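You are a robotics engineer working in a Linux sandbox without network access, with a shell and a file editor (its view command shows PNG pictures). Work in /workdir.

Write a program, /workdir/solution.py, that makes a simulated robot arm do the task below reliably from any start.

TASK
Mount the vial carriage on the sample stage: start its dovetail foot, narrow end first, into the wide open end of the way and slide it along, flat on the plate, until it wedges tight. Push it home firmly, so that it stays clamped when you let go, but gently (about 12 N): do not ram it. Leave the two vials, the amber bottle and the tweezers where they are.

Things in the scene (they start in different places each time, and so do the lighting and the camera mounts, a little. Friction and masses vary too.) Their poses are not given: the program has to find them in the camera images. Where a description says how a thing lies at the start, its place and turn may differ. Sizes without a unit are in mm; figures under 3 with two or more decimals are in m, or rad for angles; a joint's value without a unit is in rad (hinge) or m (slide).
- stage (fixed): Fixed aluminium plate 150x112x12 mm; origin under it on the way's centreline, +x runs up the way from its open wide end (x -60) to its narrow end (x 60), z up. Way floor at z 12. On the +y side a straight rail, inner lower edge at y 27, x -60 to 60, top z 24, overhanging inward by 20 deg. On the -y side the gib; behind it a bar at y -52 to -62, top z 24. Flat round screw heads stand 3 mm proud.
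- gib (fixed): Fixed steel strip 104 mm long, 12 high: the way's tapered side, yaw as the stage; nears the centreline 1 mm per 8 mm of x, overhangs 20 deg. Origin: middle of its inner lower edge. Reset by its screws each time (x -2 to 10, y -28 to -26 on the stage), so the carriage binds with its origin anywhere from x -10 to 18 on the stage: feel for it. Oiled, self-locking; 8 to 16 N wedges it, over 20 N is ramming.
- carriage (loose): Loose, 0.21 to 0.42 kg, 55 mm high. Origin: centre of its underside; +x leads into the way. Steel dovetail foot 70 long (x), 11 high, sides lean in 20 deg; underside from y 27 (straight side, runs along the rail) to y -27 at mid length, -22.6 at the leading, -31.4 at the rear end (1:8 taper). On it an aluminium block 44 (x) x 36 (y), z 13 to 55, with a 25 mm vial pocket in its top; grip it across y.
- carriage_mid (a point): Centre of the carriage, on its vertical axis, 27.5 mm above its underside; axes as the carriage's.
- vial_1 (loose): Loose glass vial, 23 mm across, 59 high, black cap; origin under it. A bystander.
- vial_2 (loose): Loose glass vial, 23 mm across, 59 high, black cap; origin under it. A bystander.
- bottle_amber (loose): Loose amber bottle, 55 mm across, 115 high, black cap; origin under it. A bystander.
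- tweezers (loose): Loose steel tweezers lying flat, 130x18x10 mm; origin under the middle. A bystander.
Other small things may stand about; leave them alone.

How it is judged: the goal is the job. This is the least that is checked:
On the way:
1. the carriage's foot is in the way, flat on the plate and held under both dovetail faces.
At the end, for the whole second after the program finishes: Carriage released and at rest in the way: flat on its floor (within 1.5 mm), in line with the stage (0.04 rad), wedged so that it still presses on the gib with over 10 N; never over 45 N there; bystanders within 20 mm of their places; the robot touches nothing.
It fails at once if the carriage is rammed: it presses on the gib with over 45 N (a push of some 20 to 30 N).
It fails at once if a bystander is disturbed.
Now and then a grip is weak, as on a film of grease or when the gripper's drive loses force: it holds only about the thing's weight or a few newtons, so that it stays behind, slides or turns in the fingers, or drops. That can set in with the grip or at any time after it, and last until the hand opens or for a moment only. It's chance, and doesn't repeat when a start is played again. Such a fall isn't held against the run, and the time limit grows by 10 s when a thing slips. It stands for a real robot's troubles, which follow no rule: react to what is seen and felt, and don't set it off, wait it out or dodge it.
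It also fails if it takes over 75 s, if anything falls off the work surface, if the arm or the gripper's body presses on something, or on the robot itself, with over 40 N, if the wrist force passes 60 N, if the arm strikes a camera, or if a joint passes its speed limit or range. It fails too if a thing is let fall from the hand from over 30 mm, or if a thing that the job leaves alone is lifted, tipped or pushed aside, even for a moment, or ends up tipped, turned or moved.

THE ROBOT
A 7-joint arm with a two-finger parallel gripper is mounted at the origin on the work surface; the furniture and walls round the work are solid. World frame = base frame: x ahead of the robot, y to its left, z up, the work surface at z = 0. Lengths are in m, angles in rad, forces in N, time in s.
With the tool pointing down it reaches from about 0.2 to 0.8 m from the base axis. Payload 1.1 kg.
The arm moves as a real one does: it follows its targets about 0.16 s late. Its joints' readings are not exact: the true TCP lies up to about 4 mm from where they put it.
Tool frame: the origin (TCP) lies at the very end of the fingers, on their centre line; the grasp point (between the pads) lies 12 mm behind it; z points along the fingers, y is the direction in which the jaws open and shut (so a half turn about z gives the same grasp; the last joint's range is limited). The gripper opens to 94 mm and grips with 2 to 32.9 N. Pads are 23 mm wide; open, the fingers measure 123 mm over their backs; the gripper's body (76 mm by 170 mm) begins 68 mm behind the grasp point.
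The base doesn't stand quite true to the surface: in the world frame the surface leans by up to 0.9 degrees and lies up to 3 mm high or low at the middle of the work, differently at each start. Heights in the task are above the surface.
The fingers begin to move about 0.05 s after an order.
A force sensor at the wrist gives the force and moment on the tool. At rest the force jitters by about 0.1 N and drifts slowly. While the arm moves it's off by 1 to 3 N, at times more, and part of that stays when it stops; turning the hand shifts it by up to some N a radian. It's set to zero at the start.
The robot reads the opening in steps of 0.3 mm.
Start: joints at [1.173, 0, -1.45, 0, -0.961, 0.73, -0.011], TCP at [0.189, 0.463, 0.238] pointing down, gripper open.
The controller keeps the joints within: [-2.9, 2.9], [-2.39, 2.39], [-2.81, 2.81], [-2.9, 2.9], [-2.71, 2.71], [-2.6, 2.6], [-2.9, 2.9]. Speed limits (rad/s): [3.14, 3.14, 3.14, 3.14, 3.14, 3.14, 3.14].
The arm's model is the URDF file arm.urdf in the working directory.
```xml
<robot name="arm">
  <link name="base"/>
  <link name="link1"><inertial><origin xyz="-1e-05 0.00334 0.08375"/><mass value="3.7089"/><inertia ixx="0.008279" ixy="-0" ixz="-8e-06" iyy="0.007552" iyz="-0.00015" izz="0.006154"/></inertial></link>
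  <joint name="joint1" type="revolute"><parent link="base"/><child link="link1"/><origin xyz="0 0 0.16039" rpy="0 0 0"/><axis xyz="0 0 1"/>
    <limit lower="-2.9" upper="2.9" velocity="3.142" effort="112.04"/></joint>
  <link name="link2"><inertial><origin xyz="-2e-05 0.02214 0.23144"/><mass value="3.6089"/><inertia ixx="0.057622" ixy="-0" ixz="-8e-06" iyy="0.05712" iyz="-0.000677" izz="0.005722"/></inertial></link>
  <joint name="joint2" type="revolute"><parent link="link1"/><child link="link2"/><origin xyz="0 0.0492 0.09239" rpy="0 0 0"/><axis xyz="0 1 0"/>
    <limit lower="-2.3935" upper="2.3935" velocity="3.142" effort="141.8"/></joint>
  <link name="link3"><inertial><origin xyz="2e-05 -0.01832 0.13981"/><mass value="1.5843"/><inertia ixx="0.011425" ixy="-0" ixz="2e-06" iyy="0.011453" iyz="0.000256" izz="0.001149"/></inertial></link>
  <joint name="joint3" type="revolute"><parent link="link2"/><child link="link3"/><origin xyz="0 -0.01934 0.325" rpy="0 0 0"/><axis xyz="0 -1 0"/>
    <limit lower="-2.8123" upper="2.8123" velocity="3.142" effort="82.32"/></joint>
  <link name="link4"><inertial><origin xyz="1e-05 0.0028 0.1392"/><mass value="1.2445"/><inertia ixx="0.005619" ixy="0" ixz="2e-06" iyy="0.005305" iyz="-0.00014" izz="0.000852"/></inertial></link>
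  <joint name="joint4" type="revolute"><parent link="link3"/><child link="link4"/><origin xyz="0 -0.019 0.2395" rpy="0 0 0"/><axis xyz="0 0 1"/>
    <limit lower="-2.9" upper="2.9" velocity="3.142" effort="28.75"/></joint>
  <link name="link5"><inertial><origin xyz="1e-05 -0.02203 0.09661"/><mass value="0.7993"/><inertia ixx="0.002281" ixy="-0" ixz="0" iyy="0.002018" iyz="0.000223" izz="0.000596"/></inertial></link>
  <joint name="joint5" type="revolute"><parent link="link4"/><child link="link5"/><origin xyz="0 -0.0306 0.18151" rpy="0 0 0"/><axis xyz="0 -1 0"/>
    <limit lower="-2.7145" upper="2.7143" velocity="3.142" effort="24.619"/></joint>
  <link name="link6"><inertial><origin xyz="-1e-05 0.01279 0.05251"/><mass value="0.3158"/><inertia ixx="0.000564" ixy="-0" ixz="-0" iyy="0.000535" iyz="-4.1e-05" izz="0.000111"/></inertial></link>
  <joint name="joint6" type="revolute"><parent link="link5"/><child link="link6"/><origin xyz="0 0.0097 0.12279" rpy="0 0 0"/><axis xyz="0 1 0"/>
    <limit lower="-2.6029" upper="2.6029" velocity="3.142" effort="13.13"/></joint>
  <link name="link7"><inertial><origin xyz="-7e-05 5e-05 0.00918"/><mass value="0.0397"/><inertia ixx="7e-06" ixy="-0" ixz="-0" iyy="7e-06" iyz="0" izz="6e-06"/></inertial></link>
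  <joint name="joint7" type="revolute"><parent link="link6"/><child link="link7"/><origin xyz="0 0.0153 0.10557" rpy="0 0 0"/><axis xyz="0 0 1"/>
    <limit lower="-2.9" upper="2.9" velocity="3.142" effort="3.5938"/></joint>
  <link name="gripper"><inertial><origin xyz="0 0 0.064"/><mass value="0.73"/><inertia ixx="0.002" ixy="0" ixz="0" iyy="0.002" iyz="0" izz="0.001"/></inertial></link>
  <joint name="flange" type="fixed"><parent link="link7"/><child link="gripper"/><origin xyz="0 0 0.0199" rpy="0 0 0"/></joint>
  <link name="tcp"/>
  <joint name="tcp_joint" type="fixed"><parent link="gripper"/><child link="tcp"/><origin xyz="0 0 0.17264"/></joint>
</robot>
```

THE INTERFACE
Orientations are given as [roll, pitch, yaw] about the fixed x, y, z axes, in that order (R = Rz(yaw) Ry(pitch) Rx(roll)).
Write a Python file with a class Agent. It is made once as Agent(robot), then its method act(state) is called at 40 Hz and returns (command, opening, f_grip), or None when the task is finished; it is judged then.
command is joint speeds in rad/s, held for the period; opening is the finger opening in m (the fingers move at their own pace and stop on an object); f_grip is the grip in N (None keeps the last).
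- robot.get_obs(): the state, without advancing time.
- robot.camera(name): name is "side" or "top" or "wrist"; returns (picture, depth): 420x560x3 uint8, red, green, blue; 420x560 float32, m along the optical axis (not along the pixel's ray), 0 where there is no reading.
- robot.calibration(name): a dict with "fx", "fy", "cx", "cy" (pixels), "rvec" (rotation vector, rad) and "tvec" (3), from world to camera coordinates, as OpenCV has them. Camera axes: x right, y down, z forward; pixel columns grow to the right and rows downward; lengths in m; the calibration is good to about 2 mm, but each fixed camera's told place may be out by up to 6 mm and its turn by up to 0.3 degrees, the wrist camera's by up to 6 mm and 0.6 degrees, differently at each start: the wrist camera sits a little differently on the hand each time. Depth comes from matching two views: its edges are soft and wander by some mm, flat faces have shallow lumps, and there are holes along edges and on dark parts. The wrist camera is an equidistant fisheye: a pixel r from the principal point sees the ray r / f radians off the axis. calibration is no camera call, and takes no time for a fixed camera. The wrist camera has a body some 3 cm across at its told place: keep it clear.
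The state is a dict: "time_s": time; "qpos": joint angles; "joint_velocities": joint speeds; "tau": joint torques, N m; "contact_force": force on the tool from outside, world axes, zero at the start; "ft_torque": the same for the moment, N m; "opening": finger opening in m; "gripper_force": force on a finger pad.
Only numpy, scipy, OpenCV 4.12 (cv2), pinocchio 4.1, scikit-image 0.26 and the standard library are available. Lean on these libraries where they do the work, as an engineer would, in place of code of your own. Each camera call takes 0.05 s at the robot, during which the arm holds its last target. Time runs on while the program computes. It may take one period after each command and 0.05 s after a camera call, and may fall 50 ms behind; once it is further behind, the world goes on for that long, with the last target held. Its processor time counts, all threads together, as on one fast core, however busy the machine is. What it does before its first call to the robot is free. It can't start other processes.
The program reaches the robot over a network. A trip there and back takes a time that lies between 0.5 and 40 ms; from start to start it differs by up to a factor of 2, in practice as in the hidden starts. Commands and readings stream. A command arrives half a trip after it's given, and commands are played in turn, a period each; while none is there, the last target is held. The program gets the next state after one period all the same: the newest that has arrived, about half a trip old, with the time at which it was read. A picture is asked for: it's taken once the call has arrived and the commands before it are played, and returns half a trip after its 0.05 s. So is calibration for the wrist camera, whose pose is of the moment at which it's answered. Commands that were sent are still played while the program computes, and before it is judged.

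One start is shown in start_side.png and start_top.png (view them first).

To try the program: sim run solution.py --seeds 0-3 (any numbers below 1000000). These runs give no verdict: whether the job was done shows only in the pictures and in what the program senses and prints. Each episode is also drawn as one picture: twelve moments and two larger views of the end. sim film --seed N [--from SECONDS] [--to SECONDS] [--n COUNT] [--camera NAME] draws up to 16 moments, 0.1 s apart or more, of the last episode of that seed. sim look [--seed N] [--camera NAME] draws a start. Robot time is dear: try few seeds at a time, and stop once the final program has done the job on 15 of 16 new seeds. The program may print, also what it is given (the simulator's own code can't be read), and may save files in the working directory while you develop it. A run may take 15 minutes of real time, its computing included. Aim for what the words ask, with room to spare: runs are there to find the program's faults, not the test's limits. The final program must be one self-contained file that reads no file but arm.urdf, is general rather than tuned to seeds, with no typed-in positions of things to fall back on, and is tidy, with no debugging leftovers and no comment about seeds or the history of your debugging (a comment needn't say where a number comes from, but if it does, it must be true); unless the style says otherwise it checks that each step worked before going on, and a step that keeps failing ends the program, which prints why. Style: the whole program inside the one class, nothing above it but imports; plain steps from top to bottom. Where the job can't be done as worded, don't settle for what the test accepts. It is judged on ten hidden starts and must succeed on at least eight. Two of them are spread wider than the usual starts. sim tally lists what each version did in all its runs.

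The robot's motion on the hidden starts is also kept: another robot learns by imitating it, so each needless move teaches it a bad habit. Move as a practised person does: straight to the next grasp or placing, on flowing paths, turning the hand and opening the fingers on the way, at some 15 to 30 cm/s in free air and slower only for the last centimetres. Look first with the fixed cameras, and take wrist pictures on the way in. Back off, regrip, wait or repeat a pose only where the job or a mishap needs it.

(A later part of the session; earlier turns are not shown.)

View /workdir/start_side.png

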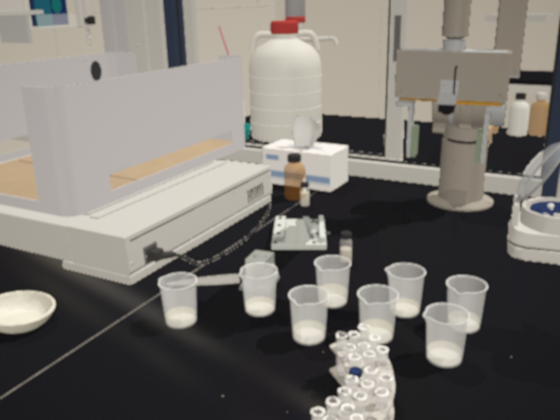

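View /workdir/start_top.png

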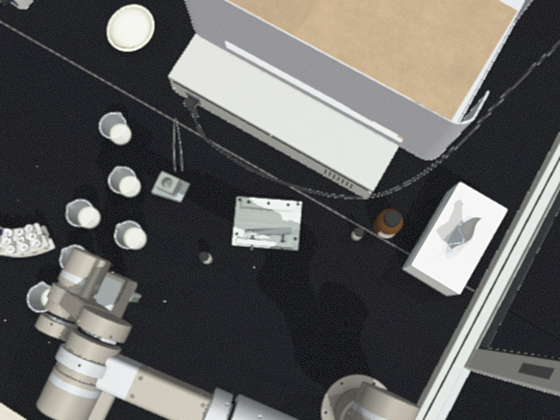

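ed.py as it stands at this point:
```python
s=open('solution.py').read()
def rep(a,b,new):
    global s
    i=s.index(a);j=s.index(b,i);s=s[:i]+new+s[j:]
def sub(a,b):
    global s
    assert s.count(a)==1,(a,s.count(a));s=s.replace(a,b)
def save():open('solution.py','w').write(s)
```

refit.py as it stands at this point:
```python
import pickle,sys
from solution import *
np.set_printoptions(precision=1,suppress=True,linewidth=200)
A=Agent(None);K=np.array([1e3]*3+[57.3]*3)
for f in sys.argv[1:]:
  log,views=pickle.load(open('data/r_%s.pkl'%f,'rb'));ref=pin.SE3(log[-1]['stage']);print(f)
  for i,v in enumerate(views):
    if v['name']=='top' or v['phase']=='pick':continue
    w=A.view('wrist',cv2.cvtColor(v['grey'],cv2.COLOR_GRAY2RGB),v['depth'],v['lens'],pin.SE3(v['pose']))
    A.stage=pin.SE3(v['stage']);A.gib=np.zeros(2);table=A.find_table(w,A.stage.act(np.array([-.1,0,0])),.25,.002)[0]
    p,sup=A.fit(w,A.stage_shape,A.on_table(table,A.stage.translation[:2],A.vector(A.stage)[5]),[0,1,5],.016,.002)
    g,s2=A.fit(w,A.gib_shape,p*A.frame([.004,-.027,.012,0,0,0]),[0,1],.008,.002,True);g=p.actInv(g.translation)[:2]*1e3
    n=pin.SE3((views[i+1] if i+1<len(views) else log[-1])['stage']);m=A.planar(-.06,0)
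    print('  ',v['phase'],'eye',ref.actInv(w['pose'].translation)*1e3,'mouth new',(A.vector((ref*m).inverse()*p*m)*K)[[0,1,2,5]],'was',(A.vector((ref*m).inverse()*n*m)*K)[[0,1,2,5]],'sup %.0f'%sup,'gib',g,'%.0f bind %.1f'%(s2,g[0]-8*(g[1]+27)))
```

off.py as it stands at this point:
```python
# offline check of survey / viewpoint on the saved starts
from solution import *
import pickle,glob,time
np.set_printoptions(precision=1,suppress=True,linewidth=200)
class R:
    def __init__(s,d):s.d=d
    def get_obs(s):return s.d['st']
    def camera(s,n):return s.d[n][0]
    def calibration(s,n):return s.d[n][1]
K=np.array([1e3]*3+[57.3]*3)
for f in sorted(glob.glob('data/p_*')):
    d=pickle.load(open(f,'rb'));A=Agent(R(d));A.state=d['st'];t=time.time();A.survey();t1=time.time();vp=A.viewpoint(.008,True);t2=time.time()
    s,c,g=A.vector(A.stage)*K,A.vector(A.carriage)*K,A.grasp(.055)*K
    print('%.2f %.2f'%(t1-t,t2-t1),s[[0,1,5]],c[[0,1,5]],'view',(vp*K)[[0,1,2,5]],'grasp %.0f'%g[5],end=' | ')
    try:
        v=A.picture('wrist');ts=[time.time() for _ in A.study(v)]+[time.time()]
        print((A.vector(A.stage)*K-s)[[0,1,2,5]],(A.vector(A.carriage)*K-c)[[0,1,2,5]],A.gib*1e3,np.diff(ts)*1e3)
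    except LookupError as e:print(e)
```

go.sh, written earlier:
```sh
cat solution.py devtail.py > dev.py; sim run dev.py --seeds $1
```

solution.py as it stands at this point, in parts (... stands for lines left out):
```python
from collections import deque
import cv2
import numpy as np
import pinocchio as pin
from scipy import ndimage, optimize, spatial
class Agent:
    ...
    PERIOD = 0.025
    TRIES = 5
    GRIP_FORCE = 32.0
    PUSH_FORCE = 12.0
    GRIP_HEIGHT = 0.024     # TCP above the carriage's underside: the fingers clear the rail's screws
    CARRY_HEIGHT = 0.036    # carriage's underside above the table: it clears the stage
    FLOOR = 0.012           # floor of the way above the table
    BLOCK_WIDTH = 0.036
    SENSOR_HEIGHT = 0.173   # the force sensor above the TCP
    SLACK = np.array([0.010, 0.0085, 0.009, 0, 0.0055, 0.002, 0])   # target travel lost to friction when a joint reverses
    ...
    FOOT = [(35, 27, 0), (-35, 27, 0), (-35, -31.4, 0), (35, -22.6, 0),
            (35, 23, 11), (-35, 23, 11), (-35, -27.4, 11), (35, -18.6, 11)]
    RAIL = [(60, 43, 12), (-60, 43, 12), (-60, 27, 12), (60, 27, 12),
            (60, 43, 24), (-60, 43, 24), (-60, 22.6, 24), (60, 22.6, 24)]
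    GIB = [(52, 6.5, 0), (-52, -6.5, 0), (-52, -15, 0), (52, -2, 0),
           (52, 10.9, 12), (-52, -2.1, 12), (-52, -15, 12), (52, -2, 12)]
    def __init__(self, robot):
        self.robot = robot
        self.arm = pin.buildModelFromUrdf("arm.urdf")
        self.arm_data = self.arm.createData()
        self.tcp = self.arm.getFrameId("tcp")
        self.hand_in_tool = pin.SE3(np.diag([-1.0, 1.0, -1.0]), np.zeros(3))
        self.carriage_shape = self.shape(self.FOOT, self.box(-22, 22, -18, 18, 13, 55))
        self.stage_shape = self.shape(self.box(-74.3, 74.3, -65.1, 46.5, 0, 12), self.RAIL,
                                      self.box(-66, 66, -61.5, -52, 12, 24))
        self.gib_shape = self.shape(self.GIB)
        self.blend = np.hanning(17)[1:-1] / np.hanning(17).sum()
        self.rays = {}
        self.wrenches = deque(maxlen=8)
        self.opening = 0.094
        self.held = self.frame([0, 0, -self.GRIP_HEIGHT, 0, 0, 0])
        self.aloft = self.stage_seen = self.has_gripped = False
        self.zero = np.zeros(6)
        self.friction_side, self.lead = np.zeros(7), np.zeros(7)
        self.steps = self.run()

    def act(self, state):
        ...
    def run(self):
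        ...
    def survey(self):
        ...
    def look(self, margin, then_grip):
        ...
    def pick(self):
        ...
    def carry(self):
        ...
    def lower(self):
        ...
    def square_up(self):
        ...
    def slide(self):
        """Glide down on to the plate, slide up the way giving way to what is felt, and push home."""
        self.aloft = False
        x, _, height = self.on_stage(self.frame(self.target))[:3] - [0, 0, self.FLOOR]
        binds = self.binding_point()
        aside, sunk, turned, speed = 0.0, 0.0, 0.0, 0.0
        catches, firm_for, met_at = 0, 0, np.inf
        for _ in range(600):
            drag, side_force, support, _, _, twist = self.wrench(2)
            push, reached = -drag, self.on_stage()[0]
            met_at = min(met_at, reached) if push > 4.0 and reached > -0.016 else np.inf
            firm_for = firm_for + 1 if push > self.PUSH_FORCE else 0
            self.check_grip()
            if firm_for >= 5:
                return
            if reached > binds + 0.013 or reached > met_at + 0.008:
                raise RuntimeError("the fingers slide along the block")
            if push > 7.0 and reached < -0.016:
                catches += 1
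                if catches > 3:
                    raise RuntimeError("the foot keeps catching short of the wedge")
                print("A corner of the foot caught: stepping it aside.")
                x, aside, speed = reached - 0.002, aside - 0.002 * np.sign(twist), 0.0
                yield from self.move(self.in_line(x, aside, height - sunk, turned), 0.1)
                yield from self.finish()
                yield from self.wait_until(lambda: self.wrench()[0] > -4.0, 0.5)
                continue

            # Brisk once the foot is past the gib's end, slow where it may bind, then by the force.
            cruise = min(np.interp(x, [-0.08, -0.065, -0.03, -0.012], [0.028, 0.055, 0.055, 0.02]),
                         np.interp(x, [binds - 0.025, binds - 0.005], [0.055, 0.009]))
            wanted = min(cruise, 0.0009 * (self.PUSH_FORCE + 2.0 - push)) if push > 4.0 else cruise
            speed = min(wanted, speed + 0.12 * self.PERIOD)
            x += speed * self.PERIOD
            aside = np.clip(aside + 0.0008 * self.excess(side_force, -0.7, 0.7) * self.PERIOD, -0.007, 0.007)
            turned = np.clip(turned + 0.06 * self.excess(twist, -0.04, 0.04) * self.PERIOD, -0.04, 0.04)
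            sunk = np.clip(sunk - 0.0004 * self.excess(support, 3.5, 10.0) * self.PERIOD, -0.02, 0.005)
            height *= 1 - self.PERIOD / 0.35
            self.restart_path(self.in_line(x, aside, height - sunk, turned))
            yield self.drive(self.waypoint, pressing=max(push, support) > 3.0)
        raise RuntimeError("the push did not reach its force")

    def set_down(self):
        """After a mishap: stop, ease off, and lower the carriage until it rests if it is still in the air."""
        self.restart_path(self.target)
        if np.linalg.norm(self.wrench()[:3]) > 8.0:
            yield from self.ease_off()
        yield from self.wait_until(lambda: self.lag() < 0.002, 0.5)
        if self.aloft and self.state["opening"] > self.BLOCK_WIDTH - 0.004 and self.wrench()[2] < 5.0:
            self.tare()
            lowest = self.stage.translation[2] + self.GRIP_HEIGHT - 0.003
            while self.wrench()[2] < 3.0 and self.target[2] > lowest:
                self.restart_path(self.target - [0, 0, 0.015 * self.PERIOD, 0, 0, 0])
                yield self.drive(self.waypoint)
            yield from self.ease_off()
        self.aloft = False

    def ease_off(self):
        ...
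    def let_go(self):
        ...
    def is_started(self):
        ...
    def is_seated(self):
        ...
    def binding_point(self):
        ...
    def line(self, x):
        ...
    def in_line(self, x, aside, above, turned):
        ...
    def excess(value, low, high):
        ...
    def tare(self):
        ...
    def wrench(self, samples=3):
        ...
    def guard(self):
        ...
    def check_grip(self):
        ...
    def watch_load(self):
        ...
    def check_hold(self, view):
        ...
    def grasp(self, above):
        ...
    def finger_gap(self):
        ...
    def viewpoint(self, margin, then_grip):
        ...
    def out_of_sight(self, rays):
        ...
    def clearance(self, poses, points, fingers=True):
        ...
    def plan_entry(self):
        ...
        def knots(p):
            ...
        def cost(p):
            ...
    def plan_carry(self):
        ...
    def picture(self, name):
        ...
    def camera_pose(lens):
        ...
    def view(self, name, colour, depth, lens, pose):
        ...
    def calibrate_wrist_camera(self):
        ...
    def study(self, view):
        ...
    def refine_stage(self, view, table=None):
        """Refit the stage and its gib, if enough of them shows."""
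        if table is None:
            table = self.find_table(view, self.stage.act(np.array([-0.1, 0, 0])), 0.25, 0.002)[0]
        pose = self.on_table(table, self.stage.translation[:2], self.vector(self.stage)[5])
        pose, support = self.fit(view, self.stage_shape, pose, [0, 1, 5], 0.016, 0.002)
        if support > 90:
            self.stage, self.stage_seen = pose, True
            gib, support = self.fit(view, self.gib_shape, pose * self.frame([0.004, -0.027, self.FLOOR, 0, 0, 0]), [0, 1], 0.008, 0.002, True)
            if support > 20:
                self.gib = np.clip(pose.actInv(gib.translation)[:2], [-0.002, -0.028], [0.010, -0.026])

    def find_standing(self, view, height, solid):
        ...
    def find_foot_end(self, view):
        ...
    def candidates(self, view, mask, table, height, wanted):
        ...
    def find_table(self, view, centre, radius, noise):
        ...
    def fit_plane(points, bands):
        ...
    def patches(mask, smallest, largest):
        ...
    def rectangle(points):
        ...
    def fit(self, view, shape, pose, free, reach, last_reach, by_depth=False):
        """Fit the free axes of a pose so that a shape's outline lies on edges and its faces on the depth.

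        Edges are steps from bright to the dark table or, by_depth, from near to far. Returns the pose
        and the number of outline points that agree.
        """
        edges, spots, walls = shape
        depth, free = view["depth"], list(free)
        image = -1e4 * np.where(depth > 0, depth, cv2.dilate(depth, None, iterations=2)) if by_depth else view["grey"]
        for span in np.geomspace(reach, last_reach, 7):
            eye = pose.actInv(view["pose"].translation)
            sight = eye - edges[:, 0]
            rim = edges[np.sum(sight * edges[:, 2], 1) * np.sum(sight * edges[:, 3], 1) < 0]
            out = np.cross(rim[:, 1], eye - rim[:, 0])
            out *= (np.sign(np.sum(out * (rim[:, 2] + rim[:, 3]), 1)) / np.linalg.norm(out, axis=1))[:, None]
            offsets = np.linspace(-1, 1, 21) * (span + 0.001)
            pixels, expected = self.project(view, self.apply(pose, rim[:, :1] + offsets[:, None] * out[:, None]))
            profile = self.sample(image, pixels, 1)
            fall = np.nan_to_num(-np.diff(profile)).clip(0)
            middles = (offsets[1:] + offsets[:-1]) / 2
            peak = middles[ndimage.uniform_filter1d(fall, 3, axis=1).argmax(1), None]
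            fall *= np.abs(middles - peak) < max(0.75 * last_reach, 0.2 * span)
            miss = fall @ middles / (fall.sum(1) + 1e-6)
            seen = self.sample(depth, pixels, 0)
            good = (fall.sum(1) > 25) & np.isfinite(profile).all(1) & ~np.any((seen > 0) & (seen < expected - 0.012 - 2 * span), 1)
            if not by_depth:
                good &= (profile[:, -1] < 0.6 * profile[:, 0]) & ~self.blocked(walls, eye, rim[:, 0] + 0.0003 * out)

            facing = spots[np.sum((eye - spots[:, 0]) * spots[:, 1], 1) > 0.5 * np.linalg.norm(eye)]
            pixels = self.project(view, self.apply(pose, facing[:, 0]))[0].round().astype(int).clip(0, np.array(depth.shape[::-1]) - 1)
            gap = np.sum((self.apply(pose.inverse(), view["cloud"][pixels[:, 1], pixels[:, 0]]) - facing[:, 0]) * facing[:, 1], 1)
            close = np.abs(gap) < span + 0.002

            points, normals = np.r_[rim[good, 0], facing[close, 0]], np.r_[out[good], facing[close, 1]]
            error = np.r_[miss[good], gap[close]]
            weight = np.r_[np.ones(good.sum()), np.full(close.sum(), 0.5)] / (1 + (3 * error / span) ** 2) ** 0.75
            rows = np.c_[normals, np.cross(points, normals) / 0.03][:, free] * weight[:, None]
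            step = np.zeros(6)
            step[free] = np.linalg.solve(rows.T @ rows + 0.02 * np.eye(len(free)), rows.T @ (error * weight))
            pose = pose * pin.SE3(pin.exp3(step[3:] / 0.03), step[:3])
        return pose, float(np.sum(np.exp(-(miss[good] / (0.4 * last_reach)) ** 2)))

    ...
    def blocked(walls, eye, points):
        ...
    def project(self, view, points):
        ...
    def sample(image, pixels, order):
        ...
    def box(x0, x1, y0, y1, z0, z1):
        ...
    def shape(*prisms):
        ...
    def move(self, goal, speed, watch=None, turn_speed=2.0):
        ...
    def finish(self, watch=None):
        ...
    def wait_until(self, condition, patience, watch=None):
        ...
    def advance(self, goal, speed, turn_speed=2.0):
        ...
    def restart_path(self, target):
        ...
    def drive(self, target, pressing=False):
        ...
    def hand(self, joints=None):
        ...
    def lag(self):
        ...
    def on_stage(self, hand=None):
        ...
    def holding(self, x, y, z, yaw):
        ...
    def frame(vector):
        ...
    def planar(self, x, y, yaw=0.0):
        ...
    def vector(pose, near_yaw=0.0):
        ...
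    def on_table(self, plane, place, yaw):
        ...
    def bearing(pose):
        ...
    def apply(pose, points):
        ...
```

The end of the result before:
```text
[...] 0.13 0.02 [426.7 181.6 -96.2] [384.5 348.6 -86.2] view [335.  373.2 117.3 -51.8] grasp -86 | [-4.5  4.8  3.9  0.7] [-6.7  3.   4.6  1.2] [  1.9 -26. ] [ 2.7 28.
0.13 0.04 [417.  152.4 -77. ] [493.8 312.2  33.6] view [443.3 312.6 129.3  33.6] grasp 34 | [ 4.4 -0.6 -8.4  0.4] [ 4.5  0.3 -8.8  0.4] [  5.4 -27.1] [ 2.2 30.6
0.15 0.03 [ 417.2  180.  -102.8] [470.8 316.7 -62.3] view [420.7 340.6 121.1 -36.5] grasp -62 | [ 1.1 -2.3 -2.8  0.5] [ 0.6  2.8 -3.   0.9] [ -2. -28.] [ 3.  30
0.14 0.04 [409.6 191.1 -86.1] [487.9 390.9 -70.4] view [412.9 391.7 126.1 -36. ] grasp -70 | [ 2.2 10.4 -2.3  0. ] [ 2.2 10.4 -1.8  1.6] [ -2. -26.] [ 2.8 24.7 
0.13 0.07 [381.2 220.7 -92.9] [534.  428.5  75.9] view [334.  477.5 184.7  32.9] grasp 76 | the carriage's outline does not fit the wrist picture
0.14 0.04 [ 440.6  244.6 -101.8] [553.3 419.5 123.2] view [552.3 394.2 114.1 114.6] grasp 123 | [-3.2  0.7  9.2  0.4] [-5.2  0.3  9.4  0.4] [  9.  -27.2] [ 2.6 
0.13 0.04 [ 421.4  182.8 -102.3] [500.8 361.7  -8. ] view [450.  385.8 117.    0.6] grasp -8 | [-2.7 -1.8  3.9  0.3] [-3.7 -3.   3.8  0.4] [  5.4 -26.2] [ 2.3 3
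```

```bash
cd /workdir; python - <<'E'
from ed import *
sub('''            peak = middles[ndimage.uniform_filter1d(fall, 3, axis=1).argmax(1), None]
''','''            dimmed = profile if by_depth else np.minimum(profile, profile[:, -1:] + 40)
            peak = middles[ndimage.uniform_filter1d(np.nan_to_num(-np.diff(dimmed)), 3, axis=1).argmax(1), None]
''')
save()
import pickle,cv2,numpy as np
log,v=pickle.load(open('data/r_1628.pkl','rb'));g=v[1]['grey'];print(g[228:250,470],g[290,410:440])
E
python refit.py 1543 1630 1627 1628;  OMP_NUM_THREADS=1 python off.py | cut -c1-160
```

```text
[ 43  43  45  45  45  46  45  46  46  45  55  97 113 114 107 181 214 216
 215 215 215 215] [ 86  86  87  87  87  87  88  87  87  88  89  82  45  55  95  91 118 194
 216 212 129  89  94  91 164 218 216 215 215 215]
1543
   look eye [-202.    48.   285.5] mouth new [-1.   0.4 -0.7 -0. ] was [-0.9  0.8 -0.7 -0.1] sup 188 gib [  4.2 -27.1] 52 bind 4.8
   carry eye [-178.9    7.   215.2] mouth new [-0.7 -1.2 -0.5  1.4] was [-0.9  0.8 -0.7 -0.1] sup 0 gib [  4. -27.] 0 bind 4.0
   look eye [-59.4   1.1 264.9] mouth new [-0.  -0.5  0.  -0. ] was [-0. -0. -0.  0.] sup 173 gib [  2.2 -27.7] 53 bind 8.1
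1630
   look eye [-298.3  -28.2  304.2] mouth new [-0.3  1.2 -1.  -0. ] was [-0.3  1.2 -1.  -0.1] sup 148 gib [  6.6 -27. ] 51 bind 6.8
   carry eye [-182.3    3.2  216.6] mouth new [ 0.7  0.4 -0.7 -0.1] was [-0.3  1.2 -1.  -0.1] sup 3 gib [  4. -27.] 0 bind 4.0
   look eye [-64.5   6.9 266. ] mouth new [-0.1 -0.   0.  -0. ] was [-0. -0. -0.  0.] sup 208 gib [  7.2 -26.8] 41 bind 5.7
1627
   look eye [-192.9   56.7  274.8] mouth new [-1.1 -0.1 -1.7  0. ] was [-1.1 -0.2 -1.7 -0.1] sup 195 gib [  0.3 -26.8] 59 bind -1.1
   carry eye [-21.5  -6.3 213. ] mouth new [-0.1 -0.3 -1.4  0. ] was [-0.2 -0.3 -1.4  0.1] sup 205 gib [ -0.5 -27.2] 76 bind 1.2
   look eye [ 68.7   3.4 266.5] mouth new [ 0.6 -0.1 -0.7  0. ] was [ 0.6 -0.1 -0.7 -0. ] sup 160 gib [ -2.3 -27.9] 38 bind 4.7
   look eye [ 12.2   8.  271.7] mouth new [-0.6 -0.5 -0.8  0. ] was [-0.6 -0.4 -0.8  0. ] sup 291 gib [ -1.2 -27.8] 51 bind 5.0
   look eye [ 33.6  51.6 271.6] mouth new [ 0.7 -0.  -1.4  0.1] was [ 0.7 -0.2 -1.4  0.1] sup 207 gib [ -0.6 -27.8] 37 bind 5.6
   look eye [ 66.    0.7 266.7] mouth new [0.1 0.  0.  0. ] was [-0.  0.  0.  0.] sup 167 gib [ -0.9 -27.4] 37 bind 2.6
1628
   look eye [-217.9 -184.4  280.9] mouth new [-0.5  0.7 -1.4  0.1] was [ 4.6  4.7 -1.4 -0.3] sup 117 gib [  6.8 -26.4] 33 bind 2.0
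   carry eye [-173.1    5.7  220.9] mouth new [ 4.6  4.7 -0.6 -0.3] was [ 4.6  4.7 -1.4 -0.3] sup 0 gib [  4. -27.] 0 bind 4.0
   look eye [-82.8  24.5 280.7] mouth new [-0.2  0.2 -0.3 -0.2] was [-0.1 -0.  -0.3 -0.1] sup 113 gib [  6.4 -27.5] 40 bind 10.8
   look eye [-11.4  83.1 281. ] mouth new [ 0.9  1.   0.2 -0.1] was [ 0.9  0.5  0.2 -0. ] sup 206 gib [  6.2 -27.1] 26 bind 7.2
   look eye [-42.9   8.  272.1] mouth new [-0.  -0.1 -0.   0. ] was [0. 0. 0. 0.] sup 224 gib [  4.9 -27.9] 35 bind 11.7
0.25 0.09 [ 409.1  200.8 -103.7] [530.7 333.6  41.3] view [355.8 357.7 124.4  32.7] grasp 41 | [-3.3  6.9 -0.2  0.4] [-4.6  8.3  0.5  0.8] [  8.7 -26.3] [ 2.6 3
0.13 0.06 [406.9 193.1 -74.7] [ 407.9  366.3 -175.9] view [334.  366.  122.3  12.7] grasp 4 | [ 3.8  0.8 -0.7  0.8] [ 2.3  0.1 -0.8  0.8] [  4.5 -26.8] [ 2.9 31
0.13 0.04 [397.4 198.3 -86.2] [438.7 361.1  -1.4] view [387.4 361.  117.8   7.2] grasp -1 | [ 0.3 12.9  0.4  1. ] [-0.4 11.5  1.8  0.7] [  0.6 -28. ] [ 2.7 28.4
0.14 0.06 [ 430.8  227.5 -101.7] [ 592.   407.4 -127.2] view [391.7 481.5 152.5  35.6] grasp 53 | the wrist camera does not show the carriage standing upright
0.14 0.03 [ 427.9  232.4 -102.3] [393.5 410.7 -59.7] view [344.5 410.9 115.2 -25.4] grasp -60 | [6.2 6.7 8.6 1.1] [2.5 4.8 9.1 1.2] [  5.2 -26.7] [ 2.7 34.1  4.
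0.13 0.04 [407.9 215.  -95.5] [445.8 344.2 -14.8] view [395.9 368.2 119.3   2.4] grasp -15 | [2.2 7.9 2.  0.8] [0.8 6.6 2.7 1.1] [  0.1 -27.1] [ 2.7 32.   3.6 1
0.14 0.05 [412.  142.5 -92.4] [391.8 322.    6.4] view [342.3 347.1 129.3  15. ] grasp 6 | [ 1.3  7.2 -5.7  0.5] [-0.7  7.9 -4.   0.6] [  9.7 -26. ] [ 2.5 32.5 
0.20 0.05 [407.1 185.  -78.9] [442.5 369.6 -64.6] view [367.9 369.6 114.2 -30.2] grasp -65 | [-0.8  9.6  5.9  0.1] [-1.2  5.6  7.4 -0.5] [  7. -28.] [ 3.3 31.2 
0.15 0.06 [418.5 237.1 -97. ] [ 425.3  412.6 -109.6] view [324.4 386.5 128.8  44.6] grasp 70 | [-0.5  5.8 -6.   0.2] [-1.6  6.8 -5.5  0.5] [  2.5 -26.2] [ 2.5 3
0.25 0.05 [385.4 245.2 -94.7] [400.9 376.6 -13.7] view [351.6 377.1 123.3   3.5] grasp -14 | [-5.9  2.5 -2.7  1. ] [-6.2  2.2 -1.7 -0.1] [  9.  -27.2] [ 3.1 33.
0.14 0.06 [418.4 180.2 -99.8] [426.9 327.6 168.4] view [352.7 351.7 121.3   5.5] grasp -12 | [-0.3  4.1  1.5  0.6] [-1.2  3.8  1.6  1.3] [  7.  -26.6] [ 2.5 35.
0.21 0.04 [338.7 298.2 -97.8] [462.8 350.7 -21.1] view [411.8 376.  110.1  -3.9] grasp -21 | [-2.   1.7 10.9 -0.3] [-3.1  0.5 10.9 -0.4] [ -2. -26.] [ 3.4 34.6 
0.16 0.03 [ 382.8  200.6 -103. ] [470.3 377.7 -68.1] view [420.  403.2 113.2 -42.3] grasp -68 | [8.3 6.6 4.7 0.2] [5.8 9.  6.4 0.1] [  0.7 -26.5] [ 3.  39.5  6.
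0.22 0.03 [426.8 183.2 -96.2] [384.4 347.5 -85.1] view [334.9 372.2 117.3 -50.7] grasp -85 | [-4.6  3.2  3.9  0.8] [-7.   4.6  5.3 -0. ] [  2. -26.] [ 2.5 33.3 
0.13 0.04 [417.1 152.5 -77.3] [493.2 312.1  33.7] view [442.8 337.5 129.3  33.7] grasp 34 | [ 4.5 -0.7 -8.4  0.8] [ 4.6  0.7 -8.3  0.1] [  5.5 -27.2] [ 2.9 31.4
0.15 0.03 [ 417.3  180.  -102.8] [470.  316.9 -61.9] view [420.  340.8 121.1 -36.1] grasp -62 | [ 2.4  3.5 -2.7  0.5] [ 0.9  2.8 -2.4  0.3] [  3.1 -28. ] [ 2.7 
0.13 0.04 [409.8 190.5 -86.3] [488.  389.3 -70.1] view [413.  390.2 126.1 -35.7] grasp -70 | [ 3.7 11.4 -2.3  0.8] [ 1.6 12.2 -1.2  1.2] [  3.3 -26.6] [ 3.  27.
0.12 0.06 [381.1 220.9 -92.8] [533.9 427.8  76.5] view [333.9 476.8 184.7  33.5] grasp 76 | the carriage's outline does not fit the wrist picture
0.17 0.03 [ 441.   245.9 -101.8] [553.6 419.1 121.6] view [552.7 393.8 114.1 113. ] grasp 122 | [-3.6 -0.6  9.2  0.4] [-6.   1.   9.8  1.8] [  9.1 -27.2] [ 3.  
0.11 0.03 [ 421.8  184.1 -102.2] [500.2 361.2  -8.2] view [449.5 385.4 117.    0.4] grasp -8 | [-3.1 -3.   3.9  0.2] [-3.4 -2.3  4.1  1. ] [  5.5 -26.2] [ 1.9 2
```

```bash
cd /workdir; python - <<'E'
from ed import *
sub("dimmed = profile if by_depth else np.minimum(profile, profile[:, -1:] + 40)",
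    "# In the sharp wrist picture a shaded side makes two steps; the outline is the outer one.\n            dimmed = np.minimum(profile, profile[:, -1:] + 40) if view[\"name\"] == \"wrist\" and not by_depth else profile")
sub("        binds = self.binding_point()\n        aside","        binds = self.binding_point()\n        farthest = min(max(binds, x) + 0.015, 0.024)\n        aside")
sub("reached > binds + 0.013","reached > farthest")
sub("            if support > 20:\n","            if support > 20 and not self.gib_hidden:\n")
sub("self.aloft = self.stage_seen = self.has_gripped = False","self.aloft = self.stage_seen = self.has_gripped = self.gib_hidden = False")
sub('''        self.aloft = False
        x, _, height''','''        self.aloft, self.gib_hidden = False, True
        x, _, height''')
save()
E
sh go.sh 0,3,4 || true
```

```text
seed 0: ran (13.37 s, 0.15 s of it while the program computed)
  peaks (forces smoothed over 0.04 s; joint_speed as a share of its limit): {'wrist_N': 13.93, 'joint_speed': 0.6}
  printed:
     0.00- 1.71 look carriage on stage [-158.1   87.    -0.2   -0.    -0.   145.4] gib [  7.1 -27.3] bind 9.3
       3.76 foot end [ 33.  -14.5]
     1.71- 3.76 pick held [ -1.    0.  -25.1   0.    0.1   0. ] off [0.3 0. ] entry [[-84.5, 4.4, -40.0], [-57.6, -3.4, -3.1], [-48.0, -2.5, 0.0]]
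       6.41 foot end [ 32.7 -14.4]
     3.76- 6.41 carry route h 36 stage moved [ 2.4 -0.6  0.3  0.1 -0.1 -0.2] gib [  7.7 -26.9]
     6.41- 7.11 lower at [-85.4   3.   21.8  -0.2   0.  -28.8] w [-0.3 -0.1  0.1  1.  -4.7  0.7]
     7.11-10.91 slide at [ 2.6 -0.4 12.5  0.2  0.4 -0.2] w [-12.8  -1.    6.3 -90.4 -53.3  -5.8]
    10.91-11.41 let_go 
    11.41-12.07 look carriage on stage [ 0.1 -0.4 11.4  0.   0.  -0.8] gib [  7.7 -26.9] bind 6.9
    The carriage is wedged in the way.
    id 1833
seed 3: ran (12.3 s, 0.13 s of it while the program computed)
  peaks (forces smoothed over 0.04 s; joint_speed as a share of its limit): {'wrist_N': 12.64, 'joint_speed': 0.44}
  printed:
     0.00- 1.79 look carriage on stage [-157.5   53.8   -0.1   -0.    -0.    84.6] gib [ 10. -26.] bind 2.2
       3.27 foot end [ 34.7 -14.4]
     1.79- 3.27 pick held [ -0.9   0.  -25.    0.    0.1   0. ] off [-0.7 -0. ] entry [[-99.0, -6.0, 0.0], [-82.0, -5.2, 0.0], [-48.0, -2.5, 0.0]]
       5.10 foot end [ 34.2 -14.2]
     3.27- 5.10 carry route h 36 stage moved [ 0.9 -0.3 -0.1  0.3  0.2  0. ] gib [ -0.2 -27.1]
     5.10- 5.80 lower at [-98.8  -6.4  21.9  -0.1  -0.   -0.1] w [-0.2  0.3  0.4 -3.1 -2.1  0.2]
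     5.80- 9.85 slide at [ 0.4 -0.2 12.7  0.2  0.3 -0.1] w [-12.6  -0.4   6.7 -31.3 -50.8  -3.7]
     9.85-10.35 let_go 
    10.35-11.00 look carriage on stage [-0.8 -0.4 11.7  0.  -0.   0.4] gib [ -0.2 -27.1] bind 0.7
    The carriage is wedged in the way.
    id 1836
seed 4: ran (11.85 s, 0.12 s of it while the program computed)
  peaks (forces smoothed over 0.04 s; joint_speed as a share of its limit): {'wrist_N': 13.24, 'joint_speed': 0.52}
  printed:
     0.00- 1.62 look carriage on stage [-165.4  -71.7   -0.4   -0.     0.    42.6] gib [  6.2 -27.7] bind 11.4
       3.09 foot end [ 36.  -13.6]
     1.62- 3.09 pick held [  0.7   0.  -25.    0.   -0.    0. ] off [-1.1 -0. ] entry [[-99.0, -6.0, 0.0], [-82.0, -5.2, 0.0], [-48.0, -2.5, 0.0]]
       4.64 foot end [ 35.8 -13.5]
     3.09- 4.64 carry route h 36 stage moved [ 1.  -0.2  0.5  0.1  0.   0.3] gib [  5.2 -27.6]
     4.64- 5.34 lower at [-98.3  -5.9  21.9  -0.1   0.   -0.2] w [ 0.1 -0.   0.7 -2.3  5.7  0.3]
     5.34- 9.37 slide at [ 7.3 -0.2 11.9  0.2  0.3  0.2] w [-12.5  -2.5   6.6 -46.6 -44.5 -12.4]
     9.37- 9.87 let_go 
     9.87-10.55 look carriage on stage [ 5.9 -0.2 11.8  0.   0.   0.3] gib [  5.2 -27.6] bind 10.3
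    The carriage is wedged in the way.
    id 1838
seed 0 drawn, picture: /workdir/pics/film_32_0.png
seed 3 drawn, picture: /workdir/pics/film_32_3.png
seed 4 drawn, picture: /workdir/pics/film_32_4.png
3 run
```

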